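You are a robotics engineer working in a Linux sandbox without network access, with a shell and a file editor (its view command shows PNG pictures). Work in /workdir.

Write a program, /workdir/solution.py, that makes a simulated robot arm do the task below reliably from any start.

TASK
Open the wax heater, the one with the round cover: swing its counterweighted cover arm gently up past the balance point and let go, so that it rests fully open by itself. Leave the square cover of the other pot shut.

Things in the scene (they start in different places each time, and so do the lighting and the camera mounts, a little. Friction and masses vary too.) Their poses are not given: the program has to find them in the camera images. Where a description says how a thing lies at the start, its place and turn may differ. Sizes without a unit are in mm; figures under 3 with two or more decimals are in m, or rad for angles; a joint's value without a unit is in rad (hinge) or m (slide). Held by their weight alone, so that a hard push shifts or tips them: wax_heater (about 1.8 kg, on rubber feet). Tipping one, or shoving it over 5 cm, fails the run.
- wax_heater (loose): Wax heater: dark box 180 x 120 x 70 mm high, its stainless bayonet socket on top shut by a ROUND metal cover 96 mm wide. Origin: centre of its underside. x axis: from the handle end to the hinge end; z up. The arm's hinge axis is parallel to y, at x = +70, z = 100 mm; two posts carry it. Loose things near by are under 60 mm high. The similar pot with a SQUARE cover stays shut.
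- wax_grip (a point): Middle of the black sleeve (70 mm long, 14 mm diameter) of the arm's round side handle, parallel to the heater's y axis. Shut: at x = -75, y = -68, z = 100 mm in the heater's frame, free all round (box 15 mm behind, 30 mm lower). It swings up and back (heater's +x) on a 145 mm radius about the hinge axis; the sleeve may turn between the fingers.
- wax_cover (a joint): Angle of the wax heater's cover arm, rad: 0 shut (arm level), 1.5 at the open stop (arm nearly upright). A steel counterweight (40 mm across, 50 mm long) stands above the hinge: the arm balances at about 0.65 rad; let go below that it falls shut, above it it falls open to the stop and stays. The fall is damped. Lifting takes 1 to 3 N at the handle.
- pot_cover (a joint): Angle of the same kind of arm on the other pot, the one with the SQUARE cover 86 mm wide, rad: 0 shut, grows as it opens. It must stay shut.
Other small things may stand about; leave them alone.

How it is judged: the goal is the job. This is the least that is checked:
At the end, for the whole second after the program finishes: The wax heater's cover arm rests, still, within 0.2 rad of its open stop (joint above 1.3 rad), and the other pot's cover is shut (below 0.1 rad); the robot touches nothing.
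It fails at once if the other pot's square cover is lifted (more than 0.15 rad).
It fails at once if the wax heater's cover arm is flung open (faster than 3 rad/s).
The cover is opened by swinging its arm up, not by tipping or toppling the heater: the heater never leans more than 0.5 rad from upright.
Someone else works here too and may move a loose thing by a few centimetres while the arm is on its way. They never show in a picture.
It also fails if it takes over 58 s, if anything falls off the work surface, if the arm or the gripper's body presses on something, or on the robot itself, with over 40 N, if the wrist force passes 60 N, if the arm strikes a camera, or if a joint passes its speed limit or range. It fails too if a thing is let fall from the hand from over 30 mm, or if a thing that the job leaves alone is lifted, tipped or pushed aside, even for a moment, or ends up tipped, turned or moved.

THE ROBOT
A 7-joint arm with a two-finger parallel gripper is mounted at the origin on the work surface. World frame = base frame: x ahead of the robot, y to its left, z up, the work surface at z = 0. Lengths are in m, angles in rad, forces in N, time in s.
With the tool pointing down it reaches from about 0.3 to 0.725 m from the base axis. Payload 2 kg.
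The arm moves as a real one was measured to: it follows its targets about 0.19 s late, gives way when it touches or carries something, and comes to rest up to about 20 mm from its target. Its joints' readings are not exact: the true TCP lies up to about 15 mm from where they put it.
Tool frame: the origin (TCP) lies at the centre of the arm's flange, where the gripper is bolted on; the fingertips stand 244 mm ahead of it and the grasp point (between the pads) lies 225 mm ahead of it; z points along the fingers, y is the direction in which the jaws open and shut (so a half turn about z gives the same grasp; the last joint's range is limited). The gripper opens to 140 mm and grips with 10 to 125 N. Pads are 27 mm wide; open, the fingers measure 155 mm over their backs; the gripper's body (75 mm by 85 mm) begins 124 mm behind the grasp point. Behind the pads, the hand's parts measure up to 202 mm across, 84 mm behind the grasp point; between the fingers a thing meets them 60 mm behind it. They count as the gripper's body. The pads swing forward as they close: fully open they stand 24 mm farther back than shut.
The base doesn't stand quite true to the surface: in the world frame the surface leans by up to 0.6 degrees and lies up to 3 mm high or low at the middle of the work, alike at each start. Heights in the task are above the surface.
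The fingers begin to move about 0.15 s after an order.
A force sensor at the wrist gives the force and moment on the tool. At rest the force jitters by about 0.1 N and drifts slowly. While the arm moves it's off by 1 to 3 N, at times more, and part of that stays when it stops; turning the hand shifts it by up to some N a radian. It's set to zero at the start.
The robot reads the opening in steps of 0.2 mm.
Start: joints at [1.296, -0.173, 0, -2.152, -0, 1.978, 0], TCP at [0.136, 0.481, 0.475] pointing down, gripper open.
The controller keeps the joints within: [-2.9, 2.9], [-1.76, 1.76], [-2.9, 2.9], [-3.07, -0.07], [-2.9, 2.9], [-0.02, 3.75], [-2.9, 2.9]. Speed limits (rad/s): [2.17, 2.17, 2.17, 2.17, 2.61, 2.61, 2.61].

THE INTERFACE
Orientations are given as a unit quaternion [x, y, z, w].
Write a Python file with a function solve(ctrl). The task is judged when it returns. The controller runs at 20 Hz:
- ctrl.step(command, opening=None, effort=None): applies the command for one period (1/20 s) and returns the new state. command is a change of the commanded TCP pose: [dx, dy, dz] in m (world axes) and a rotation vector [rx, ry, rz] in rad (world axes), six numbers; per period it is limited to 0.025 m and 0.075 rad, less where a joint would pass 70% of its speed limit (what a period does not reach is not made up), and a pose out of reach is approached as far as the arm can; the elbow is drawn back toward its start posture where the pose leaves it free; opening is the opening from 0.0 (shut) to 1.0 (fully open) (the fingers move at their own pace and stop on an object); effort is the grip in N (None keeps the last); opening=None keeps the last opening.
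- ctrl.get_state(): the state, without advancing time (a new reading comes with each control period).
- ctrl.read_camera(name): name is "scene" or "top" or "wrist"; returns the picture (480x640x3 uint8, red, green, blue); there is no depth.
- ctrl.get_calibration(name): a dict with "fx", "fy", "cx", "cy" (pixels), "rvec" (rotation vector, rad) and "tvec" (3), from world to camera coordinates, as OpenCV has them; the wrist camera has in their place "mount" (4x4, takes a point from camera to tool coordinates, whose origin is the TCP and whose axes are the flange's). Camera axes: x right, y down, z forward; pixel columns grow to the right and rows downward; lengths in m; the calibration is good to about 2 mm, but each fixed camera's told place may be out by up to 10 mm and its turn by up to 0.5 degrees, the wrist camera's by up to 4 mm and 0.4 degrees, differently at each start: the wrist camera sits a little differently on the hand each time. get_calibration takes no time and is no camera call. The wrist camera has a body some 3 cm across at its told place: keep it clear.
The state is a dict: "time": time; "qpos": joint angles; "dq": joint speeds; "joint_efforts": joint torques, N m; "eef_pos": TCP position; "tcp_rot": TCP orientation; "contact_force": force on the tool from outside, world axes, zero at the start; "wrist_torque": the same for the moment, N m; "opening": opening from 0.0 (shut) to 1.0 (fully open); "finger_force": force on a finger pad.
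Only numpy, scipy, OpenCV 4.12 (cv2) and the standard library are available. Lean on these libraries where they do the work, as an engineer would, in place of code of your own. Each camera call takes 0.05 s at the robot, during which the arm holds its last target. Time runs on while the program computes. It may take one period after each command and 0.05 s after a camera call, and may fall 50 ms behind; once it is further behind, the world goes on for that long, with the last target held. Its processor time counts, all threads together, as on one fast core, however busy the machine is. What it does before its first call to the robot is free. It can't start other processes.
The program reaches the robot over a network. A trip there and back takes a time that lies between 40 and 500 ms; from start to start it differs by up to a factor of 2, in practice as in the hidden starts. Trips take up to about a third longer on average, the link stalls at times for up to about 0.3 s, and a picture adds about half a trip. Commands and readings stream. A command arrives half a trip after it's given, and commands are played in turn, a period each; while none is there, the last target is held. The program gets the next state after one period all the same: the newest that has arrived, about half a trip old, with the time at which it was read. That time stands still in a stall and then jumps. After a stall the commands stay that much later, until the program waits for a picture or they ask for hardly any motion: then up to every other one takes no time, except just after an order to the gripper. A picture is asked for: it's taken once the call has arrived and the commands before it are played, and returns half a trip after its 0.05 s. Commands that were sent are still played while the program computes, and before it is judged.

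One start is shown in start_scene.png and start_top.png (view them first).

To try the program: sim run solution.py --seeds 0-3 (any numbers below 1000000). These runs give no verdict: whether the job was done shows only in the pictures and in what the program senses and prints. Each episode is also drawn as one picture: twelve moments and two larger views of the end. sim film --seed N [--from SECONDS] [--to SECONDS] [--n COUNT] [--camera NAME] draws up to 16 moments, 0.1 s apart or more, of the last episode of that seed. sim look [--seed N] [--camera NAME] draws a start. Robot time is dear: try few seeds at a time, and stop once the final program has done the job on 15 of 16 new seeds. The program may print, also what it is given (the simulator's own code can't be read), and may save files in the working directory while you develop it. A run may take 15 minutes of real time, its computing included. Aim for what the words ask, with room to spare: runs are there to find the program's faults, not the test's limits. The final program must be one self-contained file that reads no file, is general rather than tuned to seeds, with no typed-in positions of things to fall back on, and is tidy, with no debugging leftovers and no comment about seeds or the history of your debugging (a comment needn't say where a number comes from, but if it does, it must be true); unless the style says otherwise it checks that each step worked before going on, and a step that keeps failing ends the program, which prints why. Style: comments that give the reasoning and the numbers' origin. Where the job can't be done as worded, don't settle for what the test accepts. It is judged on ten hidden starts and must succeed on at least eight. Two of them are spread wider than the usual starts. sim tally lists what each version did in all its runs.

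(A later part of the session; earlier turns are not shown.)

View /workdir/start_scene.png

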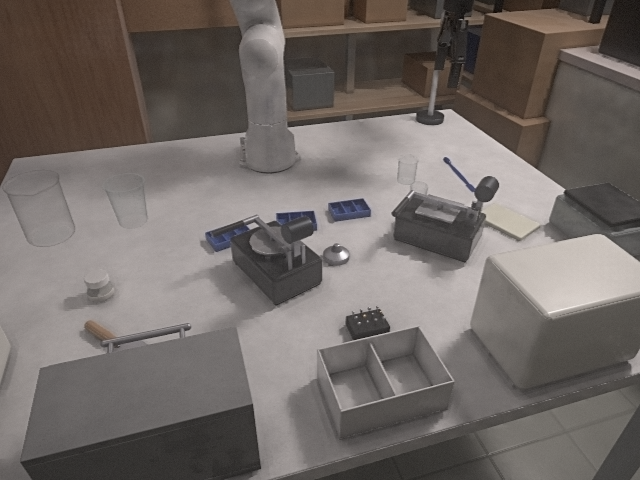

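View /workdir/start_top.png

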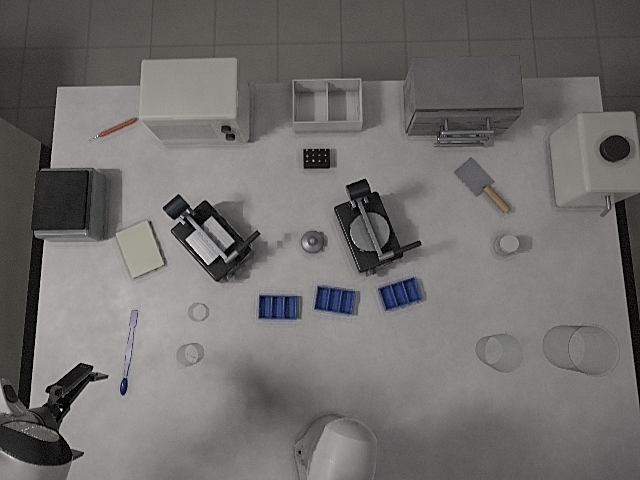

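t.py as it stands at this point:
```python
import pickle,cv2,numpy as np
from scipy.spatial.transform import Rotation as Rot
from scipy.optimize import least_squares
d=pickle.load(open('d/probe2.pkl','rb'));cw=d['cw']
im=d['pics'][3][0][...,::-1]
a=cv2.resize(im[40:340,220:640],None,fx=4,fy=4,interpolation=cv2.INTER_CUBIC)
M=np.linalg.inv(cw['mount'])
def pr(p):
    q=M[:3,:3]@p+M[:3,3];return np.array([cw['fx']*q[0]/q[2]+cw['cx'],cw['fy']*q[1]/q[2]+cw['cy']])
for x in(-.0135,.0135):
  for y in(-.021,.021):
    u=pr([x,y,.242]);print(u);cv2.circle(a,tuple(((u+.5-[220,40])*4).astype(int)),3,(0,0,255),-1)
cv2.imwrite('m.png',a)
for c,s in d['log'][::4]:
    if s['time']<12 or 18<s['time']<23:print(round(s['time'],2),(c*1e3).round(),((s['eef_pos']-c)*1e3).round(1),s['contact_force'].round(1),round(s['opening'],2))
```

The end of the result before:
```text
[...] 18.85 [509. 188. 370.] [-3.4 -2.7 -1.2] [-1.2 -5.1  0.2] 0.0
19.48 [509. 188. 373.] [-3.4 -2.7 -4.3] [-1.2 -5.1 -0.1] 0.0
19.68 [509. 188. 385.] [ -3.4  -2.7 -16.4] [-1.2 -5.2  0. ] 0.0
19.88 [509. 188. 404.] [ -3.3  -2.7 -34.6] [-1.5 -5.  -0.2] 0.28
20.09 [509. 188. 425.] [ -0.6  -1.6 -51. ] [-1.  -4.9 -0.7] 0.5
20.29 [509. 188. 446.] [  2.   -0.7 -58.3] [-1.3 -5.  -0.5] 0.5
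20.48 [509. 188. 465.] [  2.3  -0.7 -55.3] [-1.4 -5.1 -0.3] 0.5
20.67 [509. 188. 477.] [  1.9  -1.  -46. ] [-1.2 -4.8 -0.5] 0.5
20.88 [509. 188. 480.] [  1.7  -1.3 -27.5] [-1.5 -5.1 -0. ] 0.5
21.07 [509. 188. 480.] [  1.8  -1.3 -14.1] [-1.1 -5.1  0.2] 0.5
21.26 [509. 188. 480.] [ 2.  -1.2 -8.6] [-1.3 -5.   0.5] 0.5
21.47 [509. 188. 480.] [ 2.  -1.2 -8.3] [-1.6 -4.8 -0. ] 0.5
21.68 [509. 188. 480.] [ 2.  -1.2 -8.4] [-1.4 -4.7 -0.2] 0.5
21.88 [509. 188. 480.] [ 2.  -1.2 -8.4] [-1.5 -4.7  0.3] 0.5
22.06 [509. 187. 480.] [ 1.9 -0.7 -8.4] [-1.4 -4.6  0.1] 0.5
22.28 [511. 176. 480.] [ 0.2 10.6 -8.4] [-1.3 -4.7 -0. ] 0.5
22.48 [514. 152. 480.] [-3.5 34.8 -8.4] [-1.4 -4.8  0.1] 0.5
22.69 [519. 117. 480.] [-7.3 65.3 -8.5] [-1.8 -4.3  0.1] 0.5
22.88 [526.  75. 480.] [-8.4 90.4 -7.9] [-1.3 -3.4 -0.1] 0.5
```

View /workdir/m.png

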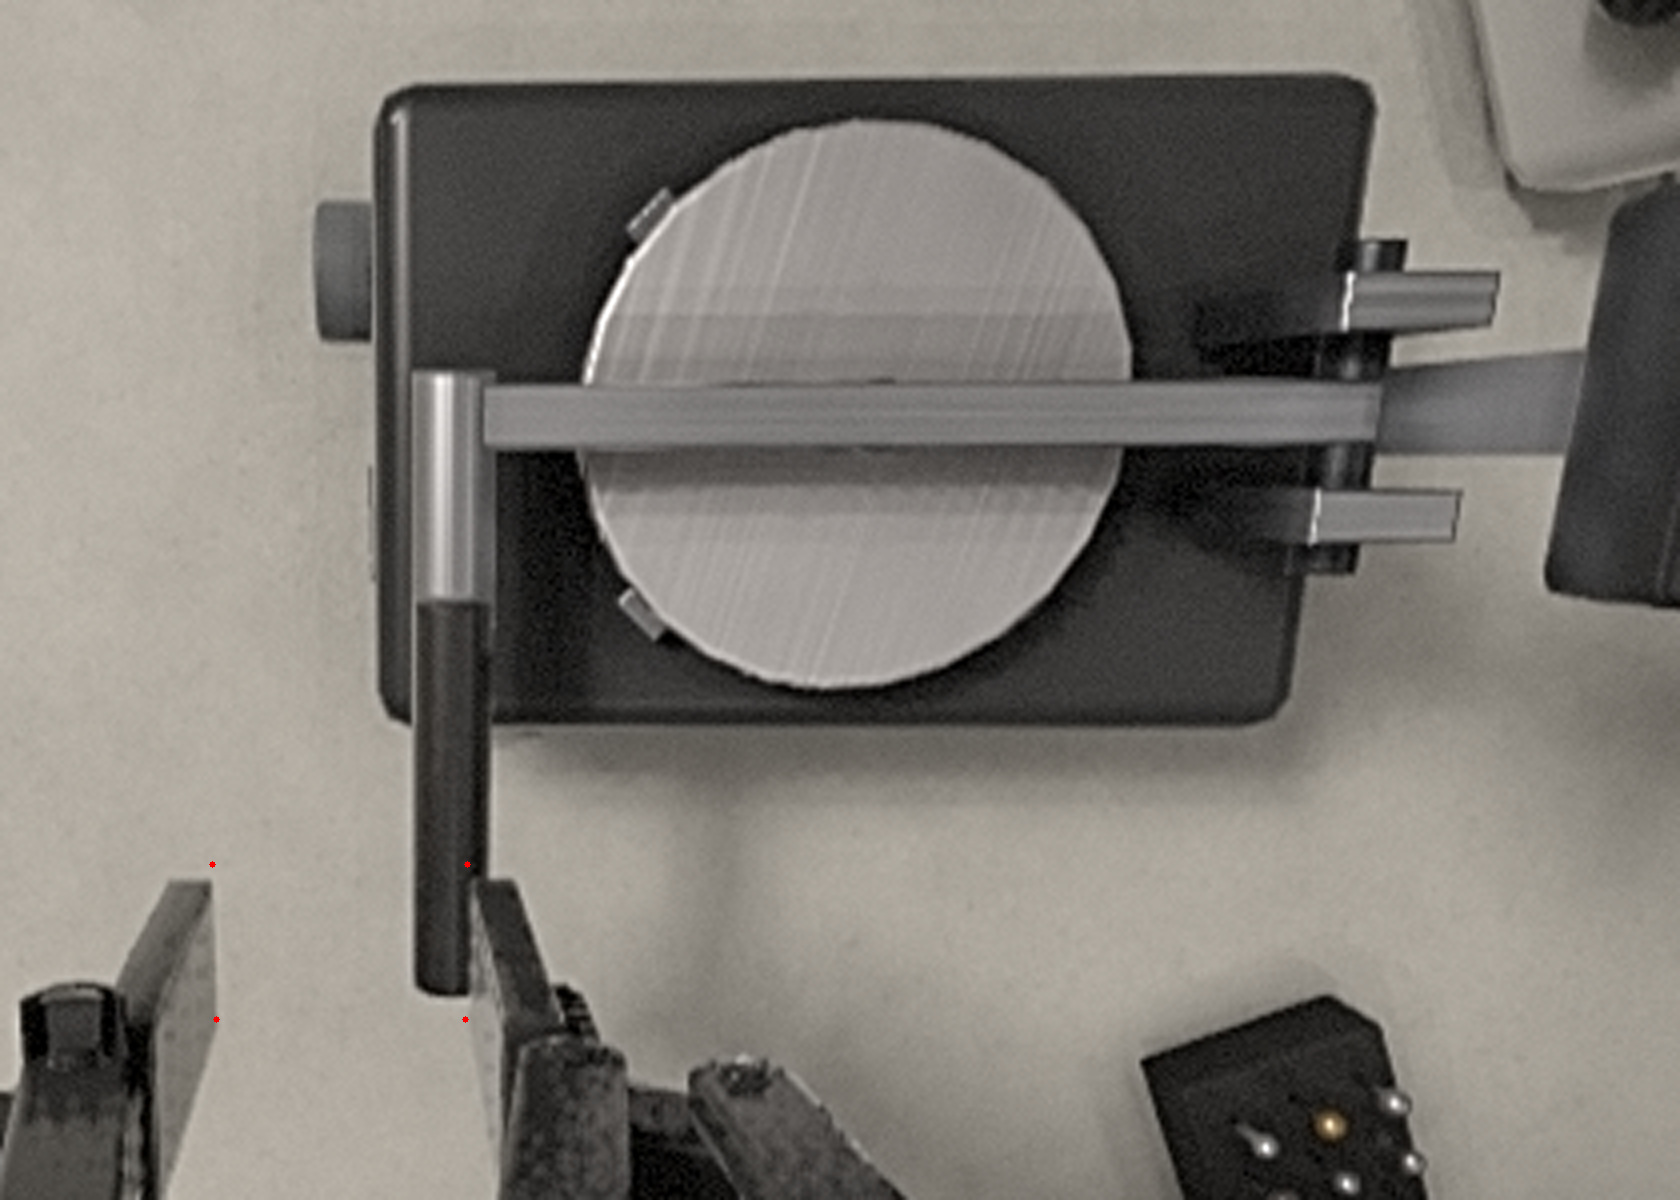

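```bash
cd /workdir; cat > geo.py <<'E'
# offline: measure rim / rounding / counterweight from the probe pictures
import pickle,cv2,numpy as np
from scipy.spatial.transform import Rotation as Rot
from scipy.optimize import least_squares
from scipy.ndimage import map_coordinates
d=pickle.load(open('d/probe2.pkl','rb'));cw=d['cw']
def cam(s):
    T=np.eye(4);T[:3,:3]=Rot.from_quat(s['tcp_rot']).as_matrix();T[:3,3]=s['eef_pos'];return T@cw['mount']
def model(g,rnd):
    rb,cx,cz,wx,wz=g;S=[]
    def line(a,b,n,r,sg,k):
        a,b=np.array(a,float),np.array(b,float)
        for u in np.linspace(0,1,k):S.append(np.r_[a+(b-a)*u,(b-a)/np.linalg.norm(b-a),n,r,sg])
    z=70-rb
    line([-55,-60+rb,z],[78,-60+rb,z],[0,-1,0],rb,1,14);line([-78,60-rb,z],[78,60-rb,z],[0,1,0],rb,1,14)
    line([-90+rb,-50,z],[-90+rb,0,z],[-1,0,0],rb,1,8);line([-90+rb,44,z],[-90+rb,52,z],[-1,0,0],rb,1,3)
    for s in(-1,1):
        line([90-rb,s*40,z],[90-rb,s*51,z],[1,0,0],rb,1,4)
        line([-75,-66,100],[-75,-88,100],[s,0,0],7,1,6)
        line([wx,-18,wz],[wx,18,wz],[s,0,0],20,1,5) if s>0 else None
        if rnd:
            for a in s*np.linspace(.35,2.8,16):S.append([cx+48*np.cos(a),48*np.sin(a),cz,-np.sin(a),np.cos(a),0,np.cos(a),np.sin(a),0,0,-1])
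        else:
            line([cx-38,s*43,cz],[cx+38,s*43,cz],[0,s,0],0,-1,8)
            for t in(-1,1):line([cx+t*43,s*18,cz],[cx+t*43,s*39,cz],[t,0,0],0,-1,4)
        line([wx-10,s*25,wz+17],[wx+10,s*25,wz+17],[0,s,0],0,0,2)
    line([-78,-103,106],[-72,-103,106],[0,-1,0],0,1,3)
    return np.array(S)
def proj(S,p,C):
    R=Rot.from_rotvec([p[4],p[5],0]).as_matrix()@Rot.from_euler('z',p[3]).as_matrix()
    P=(S[:,:3]/1e3@R.T+p[:3]-C[:3,3])@C[:3,:3];T=S[:,3:6]@R.T@C[:3,:3];N=S[:,6:9]@R.T@C[:3,:3]
    n=np.cross(T,P);n/=np.linalg.norm(n,axis=1)[:,None];n*=np.sign((n*N).sum(1))[:,None]
    P=P+n*S[:,9:10]/1e3
    return P[:,:2]/P[:,2:]*cw['fx']+[cw['cx'],cw['cy']],n[:,:2]/np.linalg.norm(n[:,:2],axis=1)[:,None]
ids=[1,2,3,4,5,6];ps=[np.array([.607,.215,0,-.42,0,0])]*4+[np.array([.637,-.145,0,.12,0,0])]*2
x=np.r_[[4,-5,85,95,160],np.concatenate(ps)]
G=[cv2.GaussianBlur(cv2.cvtColor(d['pics'][i][0],cv2.COLOR_RGB2GRAY).astype('f4'),(0,0),.7) for i in ids]
Cs=[cam(d['pics'][i][1]) for i in ids]
for W in(22,14,10,6,4,3,3):
    tg=[]
    for k in range(6):
        S=model(x[:5],k<4);uv,n=proj(S,x[5+6*k:11+6*k],Cs[k]);o=np.arange(-W,W+.01,.25)
        Q=uv[:,None]+o[None,:,None]*n[:,None];v=map_coordinates(G[k],[Q[...,1],Q[...,0]],order=3,mode='nearest');gr=np.gradient(v,axis=1)*S[:,10:11]
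        tg.append((uv+n*o[gr.argmax(1)][:,None],n,gr.max(1)>2))
    def res(x):
        r=[]
        for k in range(6):
            p=x[5+6*k:11+6*k];uv,_=proj(model(x[:5],k<4),p,Cs[k]);t,n,ok=tg[k];r+=[((uv-t)*n).sum(1)[ok],p[4:]*100]
        return np.concatenate(r)
    x=least_squares(res,x,loss='cauchy',f_scale=W/6,x_scale='jac').x;print(W,x[:5].round(1),np.median(abs(res(x))))
print(x[5:].reshape(6,6).round(4))
I=[]
for k in range(6):
    a=cv2.resize(d['pics'][ids[k]][0][20:320,280:640,::-1],None,fx=2,fy=2)
    for u in proj(model(x[:5],k<4),x[5+6*k:11+6*k],Cs[k])[0]:cv2.circle(a,tuple(((u+.5-[280,20])*2).astype(int).tolist()),2,(0,0,255),-1)
    I.append(a)
cv2.imwrite('m.png',np.vstack([np.hstack(I[0:3]),np.hstack(I[3:6])]))
E
python3 geo.py
```

View /workdir/m.png

```text
22 [  4.5  -3.6  82.1  92.4 155. ] 0.5539019236257197
14 [  4.8  -5.   90.   87.1 162.9] 0.28706566178530507
10 [  5.   -5.   89.9  87.4 162.6] 0.26204292237419835
6 [  5.1  -5.   89.8  87.9 162. ] 0.2591885259046387
4 [  5.2  -4.9  89.8  88.6 161. ] 0.24776110222629388
3 [  5.3  -4.9  89.7  88.7 160.9] 0.2372308231558674
3 [  5.4  -4.9  89.6  88.8 160.7] 0.24927258096469976
[[ 0.6266  0.216   0.0021 -0.3983 -0.0125 -0.0362]
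 [ 0.6261  0.2177  0.0031 -0.3955 -0.0134 -0.0371]
 [ 0.6258  0.2186  0.0033 -0.3944 -0.0098 -0.0372]
 [ 0.6258  0.2184  0.0035 -0.3935 -0.0128 -0.0375]
 [ 0.6407 -0.1559  0.0019  0.1041 -0.0321 -0.0272]
 [ 0.6407 -0.1544  0.0031  0.1068 -0.028  -0.024 ]]
```

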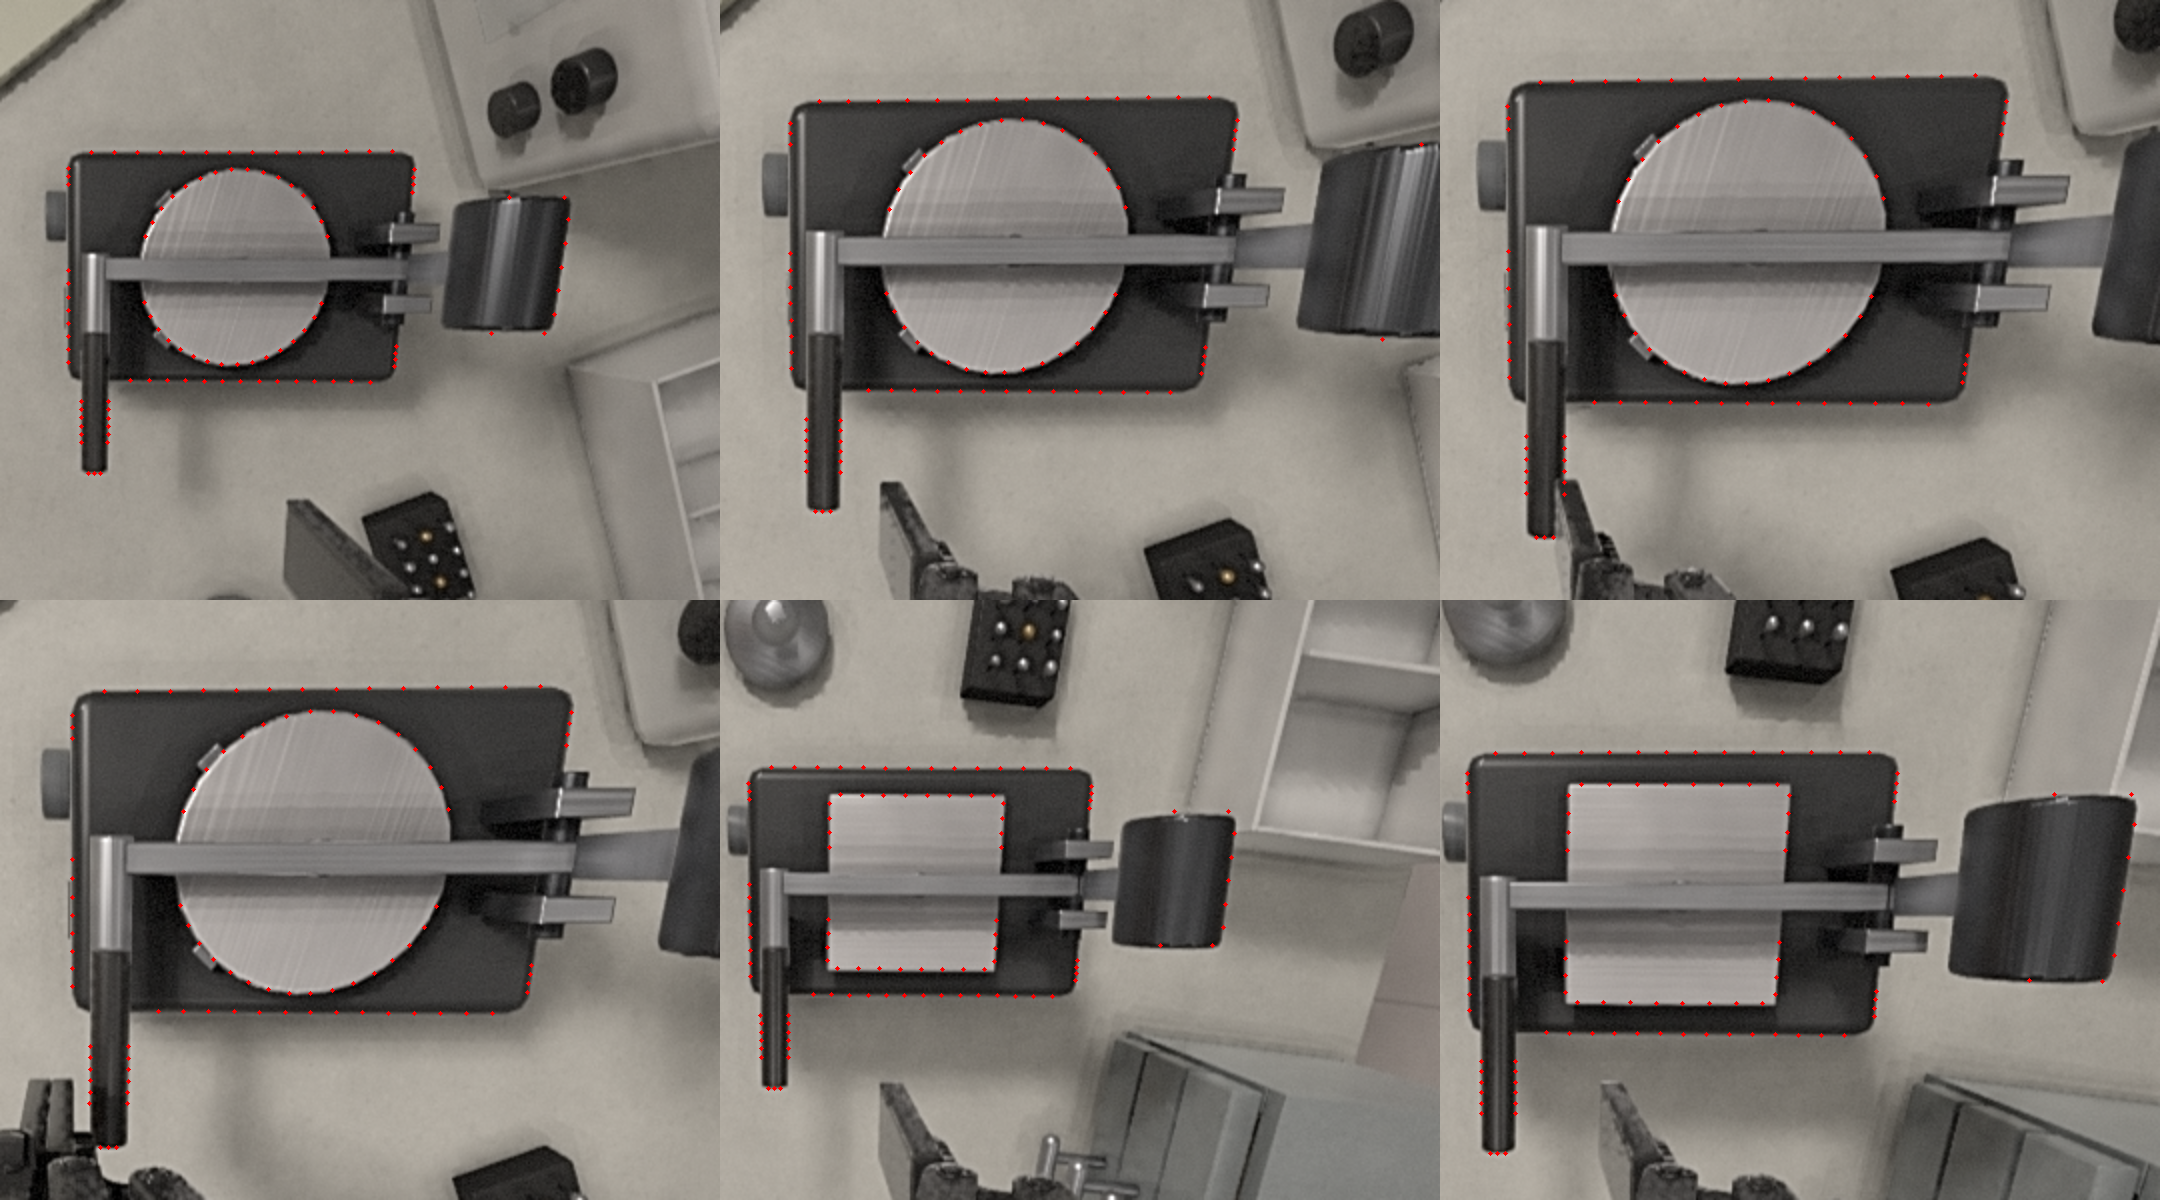

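```bash
cd /workdir; cat > solution.py <<'E'
"""Open the wax heater (round cover) by its side handle; leave the square-covered pot shut.

1. The top camera finds the pots and tells round from square.
2. The wrist camera measures the heater again at each stage of the approach. That cancels the
   errors of the joint readings and catches a heater that somebody has moved meanwhile.
3. The hand pinches the sleeve lightly from above and carries it round the hinge, well past
   the balance point, giving way to any force that does not lie along the arc.
4. It opens, backs off, and checks in a picture that the arm rests at its stop.
"""
from collections import namedtuple

import cv2
import numpy as np
from scipy.ndimage import map_coordinates
from scipy.optimize import least_squares
from scipy.spatial.transform import Rotation as Rot

# Heater, in its own frame (m, rad), from the task description.
BOX_X, BOX_Y, BOX_Z = 0.090, 0.060, 0.070        # half length, half width, height
HINGE_X, HINGE_Z, ARM_LENGTH = 0.070, 0.100, 0.145
SLEEVE_RADIUS, SLEEVE_END = 0.007, -0.103
ROUND_HALF, SQUARE_HALF = 0.048, 0.043
OPEN_STOP = 1.5
# Not given there: measured by fitting this model to wrist pictures of both pots.
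FILLET, COVER_X, COVER_Z, WEIGHT_X, WEIGHT_Z = 0.005, -0.005, 0.090, 0.088, 0.161

# Robot, from the task description.
DT = 0.05
GRASP_AHEAD = 0.225      # flange to grasp point
FULL_GAP = 0.140

# Choices.
GRIP_Y = -0.080          # the 27 mm pads clear the box's side by 6 mm, and end 9 mm short of the sleeve's tip
GRIP_FORCE = 15.0        # ample for a 3 N lift, and light enough to let the sleeve turn
APPROACH_OPENING = 0.55  # 77 mm: about 30 mm of room on each side of the sleeve
HOVER = 0.150            # above the sleeve: the fingertips clear the counterweights by 50 mm
STANDOFF = 0.050         # above the sleeve: the fingertips clear it by 24 mm
RELEASE_ANGLE = 1.2      # 0.55 rad past the balance point, and only 0.3 rad left to fall
SWING_TIME = 6.0         # peaks at 0.3 rad/s, a tenth of the limit
EASY_REACH = 0.68        # flange radius that keeps a margin to the 0.725 m reach
WRIST_LIMIT = 2.72       # last joint: keeps a margin to its 2.9 rad range
DEADLINE = 54.0          # of the 58 s allowed


class StepFailed(Exception):
    """A step did not work; the message says why."""


class Pose(namedtuple("Pose", "rot pos")):
    """A frame (heater or hand) in the world."""

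    def point(self, local):
        return self.rot.apply(local) + self.pos

    @property
    def yaw(self):
        x_axis = self.rot.apply([1.0, 0.0, 0.0])
        return np.arctan2(x_axis[1], x_axis[0])


def wrap(angle):
    return (angle + np.pi) % (2 * np.pi) - np.pi


def ease(duration):
    """Progress 0..1 after each control period, starting and ending at rest."""
    u = np.linspace(0, 1, int(np.ceil(duration / DT)) + 1)[1:]
    return u * u * (3 - 2 * u)


def handle_point(angle, y=GRIP_Y):
    """Point on the sleeve's axis, in the heater's frame, at a given cover angle."""
    return np.array([HINGE_X - ARM_LENGTH * np.cos(angle), y, HINGE_Z + ARM_LENGTH * np.sin(angle)])


# ---------------------------------------------------------------- vision

class View:
    """A grey picture and the place of the camera that took it."""

    def __init__(self, image, calib, camera):
        grey = cv2.cvtColor(image, cv2.COLOR_RGB2GRAY).astype(np.float32)
        self.grey = cv2.GaussianBlur(grey, (0, 0), 0.7)
        self.focal = np.array([calib["fx"], calib["fy"]])
        self.centre = np.array([calib["cx"], calib["cy"]])
        self.axes, self.pos = camera.rot.as_matrix(), camera.pos

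    def pixels(self, rays):
        """Pixels of world-axis rays leaving the camera."""
        local = rays @ self.axes
        return local[..., :2] / local[..., 2:] * self.focal + self.centre

    def sample(self, uv):
        return map_coordinates(self.grey, [uv[..., 1], uv[..., 0]], order=1, mode="nearest")


# The outline is a table of samples, one per row: point (3), edge direction (3), outward
# direction (3), radius of the rounded edge, and +1 / -1 if it is brighter / darker outside.

def edge(start, end, outward, count, radius=0.0, polarity=1):
    along = np.subtract(end, start) / np.linalg.norm(np.subtract(end, start))
    return np.c_[np.linspace(start, end, count), np.tile([*along, *outward, radius, polarity], (count, 1))]


def box_outline(eye):
    """Dark box against the table, seen from `eye` (heater frame). Where a side face shows, its
    lower edge is the outline. Stretches behind the knob, the sleeve and the posts are left out."""
    x, y = BOX_X - FILLET, BOX_Y - FILLET

    def height(face_shows):
        return FILLET if face_shows else BOX_Z - FILLET

    left, right = height(eye[1] > BOX_Y), height(eye[1] < -BOX_Y)
    front, back = height(eye[0] < -BOX_X), height(eye[0] > BOX_X)
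    return np.vstack([
        edge([-0.078, y, left], [0.078, y, left], [0, 1, 0], 14, FILLET),
        edge([-0.050, -y, right], [0.078, -y, right], [0, -1, 0], 12, FILLET),
        edge([-x, -0.050, front], [-x, 0.0, front], [-1, 0, 0], 7, FILLET),
        edge([-x, 0.044, front], [-x, 0.051, front], [-1, 0, 0], 2, FILLET),
        edge([x, 0.040, back], [x, 0.051, back], [1, 0, 0], 3, FILLET),
        edge([x, -0.040, back], [x, -0.051, back], [1, 0, 0], 3, FILLET)])


def sleeve_outline(angle):
    """The part of the black sleeve that overhangs the box."""
    ends = handle_point(angle, -0.068), handle_point(angle, SLEEVE_END + 0.005)
    return np.vstack([edge(*ends, [side, 0, 0], 7, SLEEVE_RADIUS) for side in (-1, 1)])


def weight_outline():
    """Far side of the counterweight: it tells the hinge end from the handle end."""
    return edge([WEIGHT_X, -0.018, WEIGHT_Z], [WEIGHT_X, 0.018, WEIGHT_Z], [1, 0, 0], 5, 0.020)


def round_outline():
    """Bright rim against the dark box, except where the arm crosses it."""
    a = np.linspace(0.35, np.pi - 0.35, 16)
    a = np.r_[a, -a]
    out = np.c_[np.cos(a), np.sin(a), 0 * a]
    rim = [COVER_X, 0, COVER_Z] + ROUND_HALF * out
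    return np.c_[rim, np.cross([0, 0, 1], out), out, 0 * a, 0 * a - 1]


def square_outline():
    h, sides = SQUARE_HALF, []
    for s in (-1, 1):
        sides.append(edge([COVER_X - 0.039, s * h, COVER_Z], [COVER_X + 0.039, s * h, COVER_Z],
                          [0, s, 0], 8, polarity=-1))
        for t in (-1, 1):
            x = COVER_X + t * h
            sides.append(edge([x, s * 0.018, COVER_Z], [x, s * 0.039, COVER_Z], [t, 0, 0], 4, polarity=-1))
    return np.vstack(sides)


def project(view, outline, pose):
    """Pixels of the outline's samples and their outward normals in the picture."""
    axes = pose.rot.as_matrix().T
    rays = outline[:, :3] @ axes + pose.pos - view.pos
    out = np.cross(outline[:, 3:6] @ axes, rays)
    out *= (np.sign(np.sum(out * (outline[:, 6:9] @ axes), 1)) / np.linalg.norm(out, axis=1))[:, None]
    normals = (out @ view.axes)[:, :2]
    return view.pixels(rays + out * outline[:, 9:10]), normals / np.linalg.norm(normals, axis=1)[:, None]


def find_edges(view, outline, pose, reach):
    """For each sample, the strongest edge of the right polarity within `reach` pixels along its
    normal. Returns pixels, normals, offsets, and whether a clear edge was there."""
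    uv, normals = project(view, outline, pose)
    steps = np.arange(-reach - 0.5, reach + 0.51, 0.25)
    profile = view.sample(uv[:, None] + steps[:, None] * normals[:, None])
    slope = (profile[:, 4:] - profile[:, :-4]) * outline[:, 10:]
    offsets = steps[2:-2][slope.argmax(1)]
    clear = slope.max(1) > 5.0     # grey levels per pixel, above the picture's noise
    return uv + offsets[:, None] * normals, normals, offsets, clear


def support(view, outline, pose, tolerance):
    """Share of the outline that lies within `tolerance` pixels of an edge."""
    _, _, offsets, clear = find_edges(view, outline, pose, 3 * tolerance)
    return np.mean(clear & (np.abs(offsets) <= tolerance))


def fit(view, outline, start, reaches, height_sigma, tilt_sigma):
    """Pull the outline onto the picture's edges. Height and tilt may vary a little, because
    neither the camera's pose nor the table's level is known exactly."""
    def pose_of(p):
        return Pose(Rot.from_rotvec([p[4], p[5], 0]) * Rot.from_euler("z", p[3]), p[:3])

    p = np.r_[start.pos, start.yaw, 0, 0]
    for reach in reaches:
        found, normals, _, clear = find_edges(view, outline, pose_of(p), reach)

        def misfit(q):
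            gaps = np.sum((project(view, outline, pose_of(q))[0] - found) * normals, 1)[clear]
            return np.r_[gaps, q[2] / height_sigma, q[4:] / tilt_sigma]

        p = least_squares(misfit, p, loss="soft_l1", f_scale=reach / 8, x_scale=0.01, max_nfev=5).x
    return pose_of(p)


def search(view, centre, half_size, yaws, count):
    """Rough poses of up to `count` pots around `centre`: the picture is resampled on the plane
    of the box's top and correlated with a dark box, bright cover and dark sleeve at each yaw."""
    cell, half = 0.004, 32         # the template spans +-128 mm: all of the box and sleeve

    def grid(nx, ny):
        x, y = np.meshgrid(np.arange(-nx, nx + 1) * cell, np.arange(-ny, ny + 1) * cell, indexing="ij")
        return np.stack([x, y], -1)

    plane = grid(*(np.round(np.divide(half_size, cell)) + half)) + centre
    flat = view.sample(view.pixels(np.dstack([plane, np.full(plane.shape[:2], BOX_Z)]) - view.pos))
    # Most of the area is table. Clipping keeps shadows and highlights from dominating.
    flat = np.clip(flat / np.percentile(flat, 65), 0.3, 0.75).astype(np.float32)

    def seen_at(height, yaw):
        """Heater x, y that each template cell shows of a part at this height (parallax)."""
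        eye = view.pos[:2] - centre
        xy = eye + (grid(half, half) - eye) * (view.pos[2] - height) / (view.pos[2] - BOX_Z)
        c, s = np.cos(yaw), np.sin(yaw)
        return c * xy[..., 0] + s * xy[..., 1], c * xy[..., 1] - s * xy[..., 0]

    scores = []
    for yaw in yaws:
        x, y = seen_at(BOX_Z, yaw)
        dark = (abs(x) < BOX_X) & (abs(y) < BOX_Y)
        bright = ~dark & (abs(x) < BOX_X + 0.02) & (abs(y) < BOX_Y + 0.02) & ((x < 0) | (abs(y) > 0.04))
        x, y = seen_at(COVER_Z, yaw)
        dark &= (abs(x - COVER_X) > ROUND_HALF) | (abs(y) > ROUND_HALF)
        bright |= np.hypot(x - COVER_X, y) < SQUARE_HALF
        x, y = seen_at(HINGE_Z, yaw)
        sleeve = (abs(x - handle_point(0)[0]) < SLEEVE_RADIUS) & (y > SLEEVE_END) & (y < -0.04)
        dark, bright = dark | sleeve, bright & ~sleeve
        template = (bright / bright.sum() - dark / dark.sum()).astype(np.float32)
        scores.append(cv2.matchTemplate(flat, template, cv2.TM_CCORR))
    scores = np.array(scores)
    places, best, poses = plane[half:-half, half:-half], scores.max(0), []
    for _ in range(count):
        i, j = np.unravel_index(best.argmax(), best.shape)
        poses.append(Pose(Rot.from_euler("z", yaws[scores[:, i, j].argmax()]), np.r_[places[i, j], 0]))
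        best[np.linalg.norm(places - places[i, j], axis=-1) < 2 * BOX_Y] = -np.inf
    return poses


def eye_in(pose, view):
    return pose.rot.inv().apply(view.pos - pose.pos)


def rank_pots(view):
    """Poses of the pots in the top picture, the most clearly round cover first."""
    pots = []
    # The search covers all of the table ahead of the robot that the arm can work on.
    for rough in search(view, np.array([0.55, 0.0]), (0.28, 0.48), np.radians(np.arange(0, 360, 6)), 4):
        fits = []
        for turn in (0, np.pi):    # the box alone looks the same from both ends
            start = Pose(Rot.from_euler("z", rough.yaw + turn), rough.pos)
            ends = np.vstack([sleeve_outline(0), weight_outline()])
            body = np.vstack([box_outline(eye_in(start, view)), ends])
            pose = fit(view, body, start, (5, 3, 2), 0.003, 0.005)
            fits.append((support(view, body, pose, 1.25) + support(view, ends, pose, 1.25), pose, body))
        quality, pose, body = max(fits, key=lambda f: f[0])
        shapes = [support(view, cover, fit(view, np.vstack([body, cover]), pose, (2,), 0.003, 0.005), 1.0)
                  for cover in (round_outline(), square_outline())]
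        if quality > 1.0 and max(shapes) > 0.5:
            pots.append((shapes[0] - shapes[1], pose))
    return [pose for _, pose in sorted(pots, key=lambda pot: -pot[0])]


def measure_shut(view, expected):
    """Pose of the shut, round-covered heater in a wrist picture, or None if it is not there.
    The search allows for a shift of 8 cm and a turn of 30 degrees."""
    yaws = expected.yaw + np.radians(np.arange(-30, 31, 3))
    start = search(view, expected.pos[:2], (0.08, 0.08), yaws, 1)[0]
    body, cover = np.vstack([box_outline(eye_in(start, view)), sleeve_outline(0)]), round_outline()
    pose = fit(view, np.vstack([body, cover]), start, (12, 8, 5, 3, 2), 0.03, 0.03)
    on_body, on_round, on_square = (support(view, o, pose, 1.5) for o in (body, cover, square_outline()))
    return pose if on_body > 0.6 and on_round > max(0.6, on_square + 0.2) else None


def measure_cover_angle(view, heater):
    """Cover angle from where the sleeve shows in a wrist picture, or None if it does not show."""
    pose = fit(view, box_outline(eye_in(heater, view)), heater, (10, 6, 3), 0.01, 0.02)
    angles, contrast = np.arange(0, OPEN_STOP + 0.15, 0.01), []
    for angle in angles:
        uv, normals = project(view, sleeve_outline(angle), pose)
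        steps = (view.sample(uv + 3 * normals) - view.sample(uv - 3 * normals)).reshape(2, -1)
        contrast.append(np.median(steps, axis=1).min())     # both sides of it must show
    return angles[np.argmax(contrast)] if max(contrast) > 15 else None


# ---------------------------------------------------------------- motion

class Robot:
    """Moves the hand. A hand pose is the tool's orientation and the grasp point's position."""

    def __init__(self, ctrl):
        self.ctrl = ctrl
        self.state = ctrl.get_state()

    @property
    def flange(self):
        return Pose(Rot.from_quat(self.state["tcp_rot"]), np.array(self.state["eef_pos"]))

    @property
    def hand(self):
        return Pose(self.flange.rot, self.flange.point([0, 0, GRASP_AHEAD]))

    @property
    def force(self):
        return np.array(self.state["contact_force"])

    @property
    def gap(self):
        return self.state["opening"] * FULL_GAP

    def step(self, command=(0.0,) * 6, opening=None):
        self.state = self.ctrl.step(np.asarray(command), opening, None if opening is None else GRIP_FORCE)

    def advance(self, old, new):
        """Command, in one period, the change from one hand pose to another."""
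        ahead = [0, 0, -GRASP_AHEAD]
        self.step(np.r_[new.point(ahead) - old.point(ahead), (new.rot * old.rot.inv()).as_rotvec()])

    def settle(self, least=0.6):
        """Wait out the link's and the arm's lag, then until hand and fingers have been still for
        0.2 s. This goes by the robot's clock, so a stalled link does not pass for rest."""
        began = still_since = self.state["time"]
        anchor = np.r_[self.hand.pos, self.gap]
        while self.state["time"] < began + 3.0:
            self.step()
            now, place = self.state["time"], np.r_[self.hand.pos, self.gap]
            if np.linalg.norm(place - anchor) > 0.0005:
                anchor, still_since = place, now
            if now - began >= least and now - still_since >= 0.2:
                return

    def set_fingers(self, opening):
        self.step(opening=opening)
        self.settle(least=1.0)

    def move(self, goal, speed=0.1, force_limit=None):
        """Command the difference between the goal and the hand's reading, so that a repeated move
        works off what joint friction left of the last. The path curves round the base, and the
        hand turns the way that keeps the last joint inside its range."""
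        start, rest_force = self.hand, self.force
        ends = np.array([[np.hypot(*p[:2]), np.arctan2(p[1], p[0]), p[2]] for p in (start.pos, goal.pos)])
        spin = ends[1, 1] - ends[0, 1] - (wrist_angle(goal) - wrist_angle(start))
        tilt = (goal.rot * (Rot.from_euler("z", spin) * start.rot).inv()).as_rotvec()
        # At a mean 0.8 rad/s the peak stays under the limit per period and 70% of joint speed.
        turn = max(abs(spin), abs(wrist_angle(goal) - wrist_angle(start)))
        old = start
        for u in ease(max(0.4, np.linalg.norm(goal.pos - start.pos) / speed, turn / 0.8)):
            radius, bearing, z = ends[0] + u * (ends[1] - ends[0])
            new = Pose(Rot.from_rotvec(u * tilt) * Rot.from_euler("z", u * spin) * start.rot,
                       np.array([radius * np.cos(bearing), radius * np.sin(bearing), z]))
            self.advance(old, new)
            old = new
            if force_limit and np.linalg.norm(self.force - rest_force) > force_limit:
                raise StepFailed("the hand met something on its way to the handle")
        self.settle()

    def look_from_top(self):
        calib = self.ctrl.get_calibration("top")
        rot = Rot.from_rotvec(np.ravel(calib["rvec"])).inv()
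        view = View(self.ctrl.read_camera("top"), calib, Pose(rot, -rot.apply(np.ravel(calib["tvec"]))))
        self.state = self.ctrl.get_state()
        return view

    def look_from_wrist(self):
        image, calib = self.ctrl.read_camera("wrist"), self.ctrl.get_calibration("wrist")
        self.state = self.ctrl.get_state()
        mount, flange = np.array(calib["mount"]), self.flange
        return View(image, calib, Pose(flange.rot * Rot.from_matrix(mount[:3, :3]), flange.point(mount[:3, 3])))


def wrist_angle(hand):
    """Last joint's angle with the tool pointing down: zero when tool x points away from the base."""
    return wrap(np.arctan2(hand.pos[1], hand.pos[0]) - hand.yaw - np.pi / 2) + np.pi / 2


def above_handle(heater, height):
    """Hand pointing down over the shut handle, jaws across it, wrist camera over the box. Where the
    last joint cannot turn that far the jaws stay a little askew, which a round handle forgives."""
    pos = heater.point(handle_point(0) + [0, 0, height])
    rot = heater.rot * Rot.from_euler("xz", [np.pi, -np.pi / 2])
    excess = max(0.0, wrist_angle(Pose(rot, pos)) - WRIST_LIMIT)
    return Pose(Rot.from_euler("z", excess) * rot, pos)


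# ---------------------------------------------------------------- the job

def locate(robot, expected):
    for _ in range(2):
        heater = measure_shut(robot.look_from_wrist(), expected)
        if heater is not None:
            return heater
    raise StepFailed("the wrist camera does not see a shut heater with a round cover")


def find_heater(robot, pots):
    """Hover over the candidates in turn until the wrist camera confirms the round cover."""
    for pot in pots:
        robot.move(above_handle(pot, HOVER), speed=0.22)
        try:
            return locate(robot, pot)
        except StepFailed as why:
            print(f"pot at {pot.pos[:2].round(2)}: {why}")
    raise StepFailed("found no heater with a round cover")


def handle_offset(robot, heater, height):
    """Where the hand is, relative to where it should be, in the heater's axes."""
    return heater.rot.inv().apply(robot.hand.pos - above_handle(heater, height).pos)


def align(robot, heater, height, wanted, acceptable):
    """Move to `height` over the handle, look, and correct until the offset is as wanted.
    Joint friction may keep the last millimetres, so after four moves `acceptable` will do."""
    for _ in range(4):
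        robot.move(above_handle(heater, height), speed=0.08 if height else 0.04, force_limit=8.0)
        heater = locate(robot, heater)
        offset = handle_offset(robot, heater, height)
        if np.all(np.abs(offset) < wanted):
            break
    if np.any(np.abs(offset) > acceptable):
        raise StepFailed(f"the hand stays {(offset * 1000).round()} mm off the handle")
    return heater


def grasp(robot, heater):
    """Straddle the sleeve and pinch it. Returns the heater's pose and the force reading at rest."""
    robot.step(opening=APPROACH_OPENING)
    heater = align(robot, heater, STANDOFF, (0.010, 0.010, 0.012), (0.018, 0.015, 0.018))
    # The tolerance is tightest across the jaws, where closing would shove the heater.
    heater = align(robot, heater, 0.0, (0.003, 0.006, 0.005), (0.007, 0.012, 0.009))
    rest_force = robot.force
    robot.set_fingers(0.0)
    if not holds_sleeve(robot):
        raise StepFailed(f"the jaws closed to {robot.gap * 1000:.0f} mm, not on the 14 mm sleeve")
    return heater, rest_force


def holds_sleeve(robot):
    return 0.008 < robot.gap < 0.028     # 14 mm, more with the jaws askew


def swing(robot, heater, rest_force):
    """Carry the sleeve round the hinge to the release angle."""
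    start = robot.hand
    hinge_axis = heater.rot.apply([0.0, 1.0, 0.0])

    def on_arc(angle):
        return start.pos + heater.rot.apply(handle_point(angle) - handle_point(0))

    # For a far heater the hand leans back as it goes, which keeps the flange within reach.
    beyond = np.hypot(*on_arc(RELEASE_ANGLE)[:2]) - EASY_REACH
    lean = np.arcsin(np.clip(beyond / GRASP_AHEAD, 0, 0.5))
    old, give = start, np.zeros(3)
    for u in ease(SWING_TIME):
        angle = u * RELEASE_ANGLE
        along = heater.rot.apply([np.sin(angle), 0.0, np.cos(angle)])
        force = robot.force - rest_force
        if np.linalg.norm(force) > 25.0:
            raise StepFailed(f"the cover arm resists with {np.linalg.norm(force):.0f} N")
        if not holds_sleeve(robot):
            raise StepFailed("the sleeve slipped out of the jaws")
        # Give way across the arc, to what exceeds the sensor's error in motion (2 N). The gain,
        # 0.6 mm/s per N, is low because the force is up to 0.7 s old when the arm responds.
        across = force - along * (force @ along)
        size = np.linalg.norm(across)
        if size > 2.0:
            give = give + across * (1 - 2.0 / size) * 0.0006 * DT
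        new = Pose(Rot.from_rotvec(-u * lean * hinge_axis) * start.rot, on_arc(angle) + give)
        robot.advance(old, new)
        old = new
    robot.settle()
    x, _, z = heater.rot.inv().apply(robot.hand.pos - start.pos) + handle_point(0)
    reached = np.arctan2(z - HINGE_Z, HINGE_X - x)
    if reached < 0.9 or not holds_sleeve(robot):
        raise StepFailed(f"the swing ended at {reached:.2f} rad with the jaws at {robot.gap * 1000:.0f} mm")


def let_go(robot, heater):
    """Open fully, so that the sleeve falls its last 42 mm without meeting a finger; then withdraw
    along the fingers until their tips are above all that the cover arm can reach."""
    robot.set_fingers(1.0)
    hand = robot.hand
    top = heater.point(handle_point(OPEN_STOP))[2]
    fingers = hand.rot.apply([0.0, 0.0, 1.0])
    robot.move(Pose(hand.rot, hand.pos + fingers * (top + 0.045 - hand.pos[2]) / fingers[2]))


def check_open(robot, heater):
    """Two pictures in a row must show the arm at its stop, at the same angle."""
    last = None
    for _ in range(5):
        angle = measure_cover_angle(robot.look_from_wrist(), heater)
        if angle is not None and last is not None and angle > OPEN_STOP - 0.15 and abs(angle - last) < 0.02:
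            return angle
        last = angle
        robot.settle(least=0.3)
    raise StepFailed("the sleeve is not in sight" if last is None else f"the cover arm rests at {last:.2f} rad")


def back_off(robot):
    """After a failed step: free the handle and rise to above the fully opened arm."""
    robot.set_fingers(APPROACH_OPENING)
    hand = robot.hand
    robot.move(Pose(hand.rot, np.r_[hand.pos[:2], HINGE_Z + ARM_LENGTH + 0.045]))


def solve(ctrl):
    robot = Robot(ctrl)
    heater, pots = None, []
    for _ in range(3):
        try:
            if heater is None:
                pots = pots or rank_pots(robot.look_from_top())
                heater = find_heater(robot, pots)
            else:
                angle = measure_cover_angle(robot.look_from_wrist(), heater)
                if angle is not None and angle > OPEN_STOP - 0.15:
                    print(f"done: the cover arm rests at {angle:.2f} rad")
                    return
                heater = find_heater(robot, [heater])
            heater, rest_force = grasp(robot, heater)
            swing(robot, heater, rest_force)
            let_go(robot, heater)
            print(f"done: the cover arm rests at {check_open(robot, heater):.2f} rad")
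            return
        except StepFailed as why:
            print(f"step failed at {robot.state['time']:.1f} s: {why}")
            if heater is not None:
                back_off(robot)
            if robot.state["time"] > DEADLINE - 25.0:
                break
    print("giving up: the heater is not confirmed open")
E
cat > t.py <<'E'
import pickle,cv2,numpy as np,time,glob
import solution as S
from solution import *
cv2.setNumThreads(1)
d=pickle.load(open('d/probe2.pkl','rb'));cw=d['cw'];c=d['ct']
rot=Rot.from_rotvec(c['rvec']).inv();cam=Pose(rot,-rot.apply(c['tvec']))
src=open('solution.py').read().replace("        if quality > 1.0","        print('   ',pose.pos.round(3),round(pose.yaw,2),round(quality,2),np.round(shapes,2))\n        if quality > 1.0").replace("    return pose if on_body","    print(on_body,on_round,on_square)\n    return pose if on_body")
exec(src)
for f in ['start_top.png']+[f'pics/look_{i}.png' for i in range(1,9)]:
    t=time.process_time();r=rank_pots(View(cv2.imread(f)[...,::-1].copy(),c,cam));print(f,len(r),r[0].pos.round(3),time.process_time()-t)
for k,(im,s) in enumerate(d['pics'][1:]):
    fl=Pose(Rot.from_quat(s['tcp_rot']),s['eef_pos']);m=cw['mount']
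    v=View(im,cw,Pose(fl.rot*Rot.from_matrix(m[:3,:3]),fl.point(m[:3,3])))
    e=Pose(Rot.from_euler('z',-.5),np.array([.6,.25,0])) if k<4 else Pose(Rot.from_euler('z',.1),np.array([.63,-.14,0]))
    t=time.process_time();p=measure_shut(v,e);print(p and (p.pos.round(4),p.rot.as_euler('zyx').round(3),measure_cover_angle(v,p)),time.process_time()-t)
E
python3 t.py
```

```text
    [ 0.549 -0.13  -0.054] 0.33 1.95 [0.81 0.34]
    [ 0.524  0.269 -0.042] 0.75 1.97 [0.38 1.  ]
    [ 0.65  -0.041  0.   ] -2.26 0.13 [0.   0.09]
    [ 0.425 -0.074 -0.   ] 2.42 0.5 [0.03 0.16]
start_top.png 2 [ 0.549 -0.13  -0.054] 0.23380326699999987
    [ 0.645 -0.145 -0.023] 0.12 1.77 [0.44 0.91]
    [ 0.623  0.224 -0.   ] -0.4 1.04 [1.   0.31]
    [0.378 0.185 0.   ] 0.28 0.18 [0.03 0.06]
    [0.629 0.096 0.001] -1.57 0.44 [0.09 0.12]
pics/look_1.png 2 [ 0.623  0.224 -0.   ] 0.22089365000000005
    [ 0.527 -0.1   -0.008] 0.89 1.16 [0.97 0.31]
    [ 0.479  0.344 -0.043] 0.19 1.85 [0.47 1.  ]
    [ 0.401 -0.18  -0.   ] -3.06 0.82 [0.12 0.16]
    [ 0.408 -0.042  0.001] 2.51 0.62 [0.03 0.22]
pics/look_2.png 2 [ 0.527 -0.1   -0.008] 0.223385516
    [ 0.543 -0.082 -0.047] -0.21 1.85 [0.41 1.  ]
    [ 0.481  0.275 -0.017] 0.03 1.49 [1.   0.28]
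    [ 0.363 -0.165 -0.   ] 3.09 0.96 [0.16 0.12]
    [ 0.643 -0.029 -0.   ] -2.13 0.2 [0.16 0.16]
pics/look_3.png 2 [ 0.481  0.275 -0.017] 0.24130756200000003
    [ 0.551 -0.25  -0.039] 0.24 1.72 [0.97 0.34]
    [ 0.499  0.108 -0.046] -0.01 1.65 [0.47 1.  ]
    [ 0.404 -0.211 -0.   ] 2.56 0.6 [0.   0.12]
    [ 0.662 -0.202 -0.003] -2.73 0.48 [0.06 0.16]
pics/look_4.png 2 [ 0.551 -0.25  -0.039] 0.2552703749999998
    [ 0.643  0.126 -0.053] -0.06 1.87 [1.   0.38]
    [ 0.574 -0.24  -0.053] -0.26 1.87 [0.47 0.97]
    [ 0.405 -0.018  0.   ] 0.01 0.26 [0.03 0.  ]
    [0.721 0.026 0.   ] -1.39 0.46 [0.09 0.03]
pics/look_5.png 2 [ 0.643  0.126 -0.053] 0.2606238379999999
    [ 0.566 -0.125 -0.033] -0.19 1.88 [0.97 0.34]
    [ 0.663  0.104 -0.028] -0.51 1.42 [0.44 1.  ]
    [ 0.748 -0.005 -0.   ] 1.61 0.82 [0.06 0.16]
    [ 0.389 -0.171  0.001] -3.12 0.67 [0.09 0.06]
pics/look_6.png 2 [ 0.566 -0.125 -0.033] 0.23094152700000015
    [ 0.535 -0.212 -0.044] -0.16 1.88 [0.44 0.75]
    [ 0.527  0.172 -0.042] 0.18 1.97 [1.   0.28]
    [ 0.644  0.104 -0.   ] -0.91 0.59 [0.12 0.09]
    [ 0.388 -0.143 -0.001] -3.05 0.15 [0.03 0.19]
pics/look_7.png 2 [ 0.527  0.172 -0.042] 0.22056969399999993
    [ 0.565 -0.308 -0.018] -0.75 1.95 [1.   0.22]
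    [ 0.59   0.195 -0.028] 0.52 1.95 [0.41 1.  ]
    [0.439 0.158 0.   ] 3.02 0.41 [0.16 0.09]
    [ 0.403 -0.243  0.   ] 2.59 0.62 [0.09 0.03]
pics/look_8.png 2 [ 0.565 -0.308 -0.018] 0.2344852340000001
0.9818181818181818 0.96875 0.125
(array([0.6245, 0.217 , 0.0031]), array([-0.398, -0.015, -0.001]), np.float64(0.02)) 0.08524929500000011
1.0 0.96875 0.03125
(array([0.6261, 0.2175, 0.0026]), array([-0.396, -0.037, -0.016]), np.float64(0.15)) 0.08558632700000013
0.9454545454545454 1.0 0.0625
(array([0.6259, 0.2183, 0.0028]), array([-0.395, -0.035, -0.015]), np.float64(0.0)) 0.08353975599999997
1.0 1.0 0.03125
(array([0.6257, 0.2184, 0.0032]), array([-0.394, -0.036, -0.012]), np.float64(0.0)) 0.08769020100000002
1.0 0.25 1.0
None 0.04827675300000012
1.0 0.21875 1.0
None 0.05857998799999997
```

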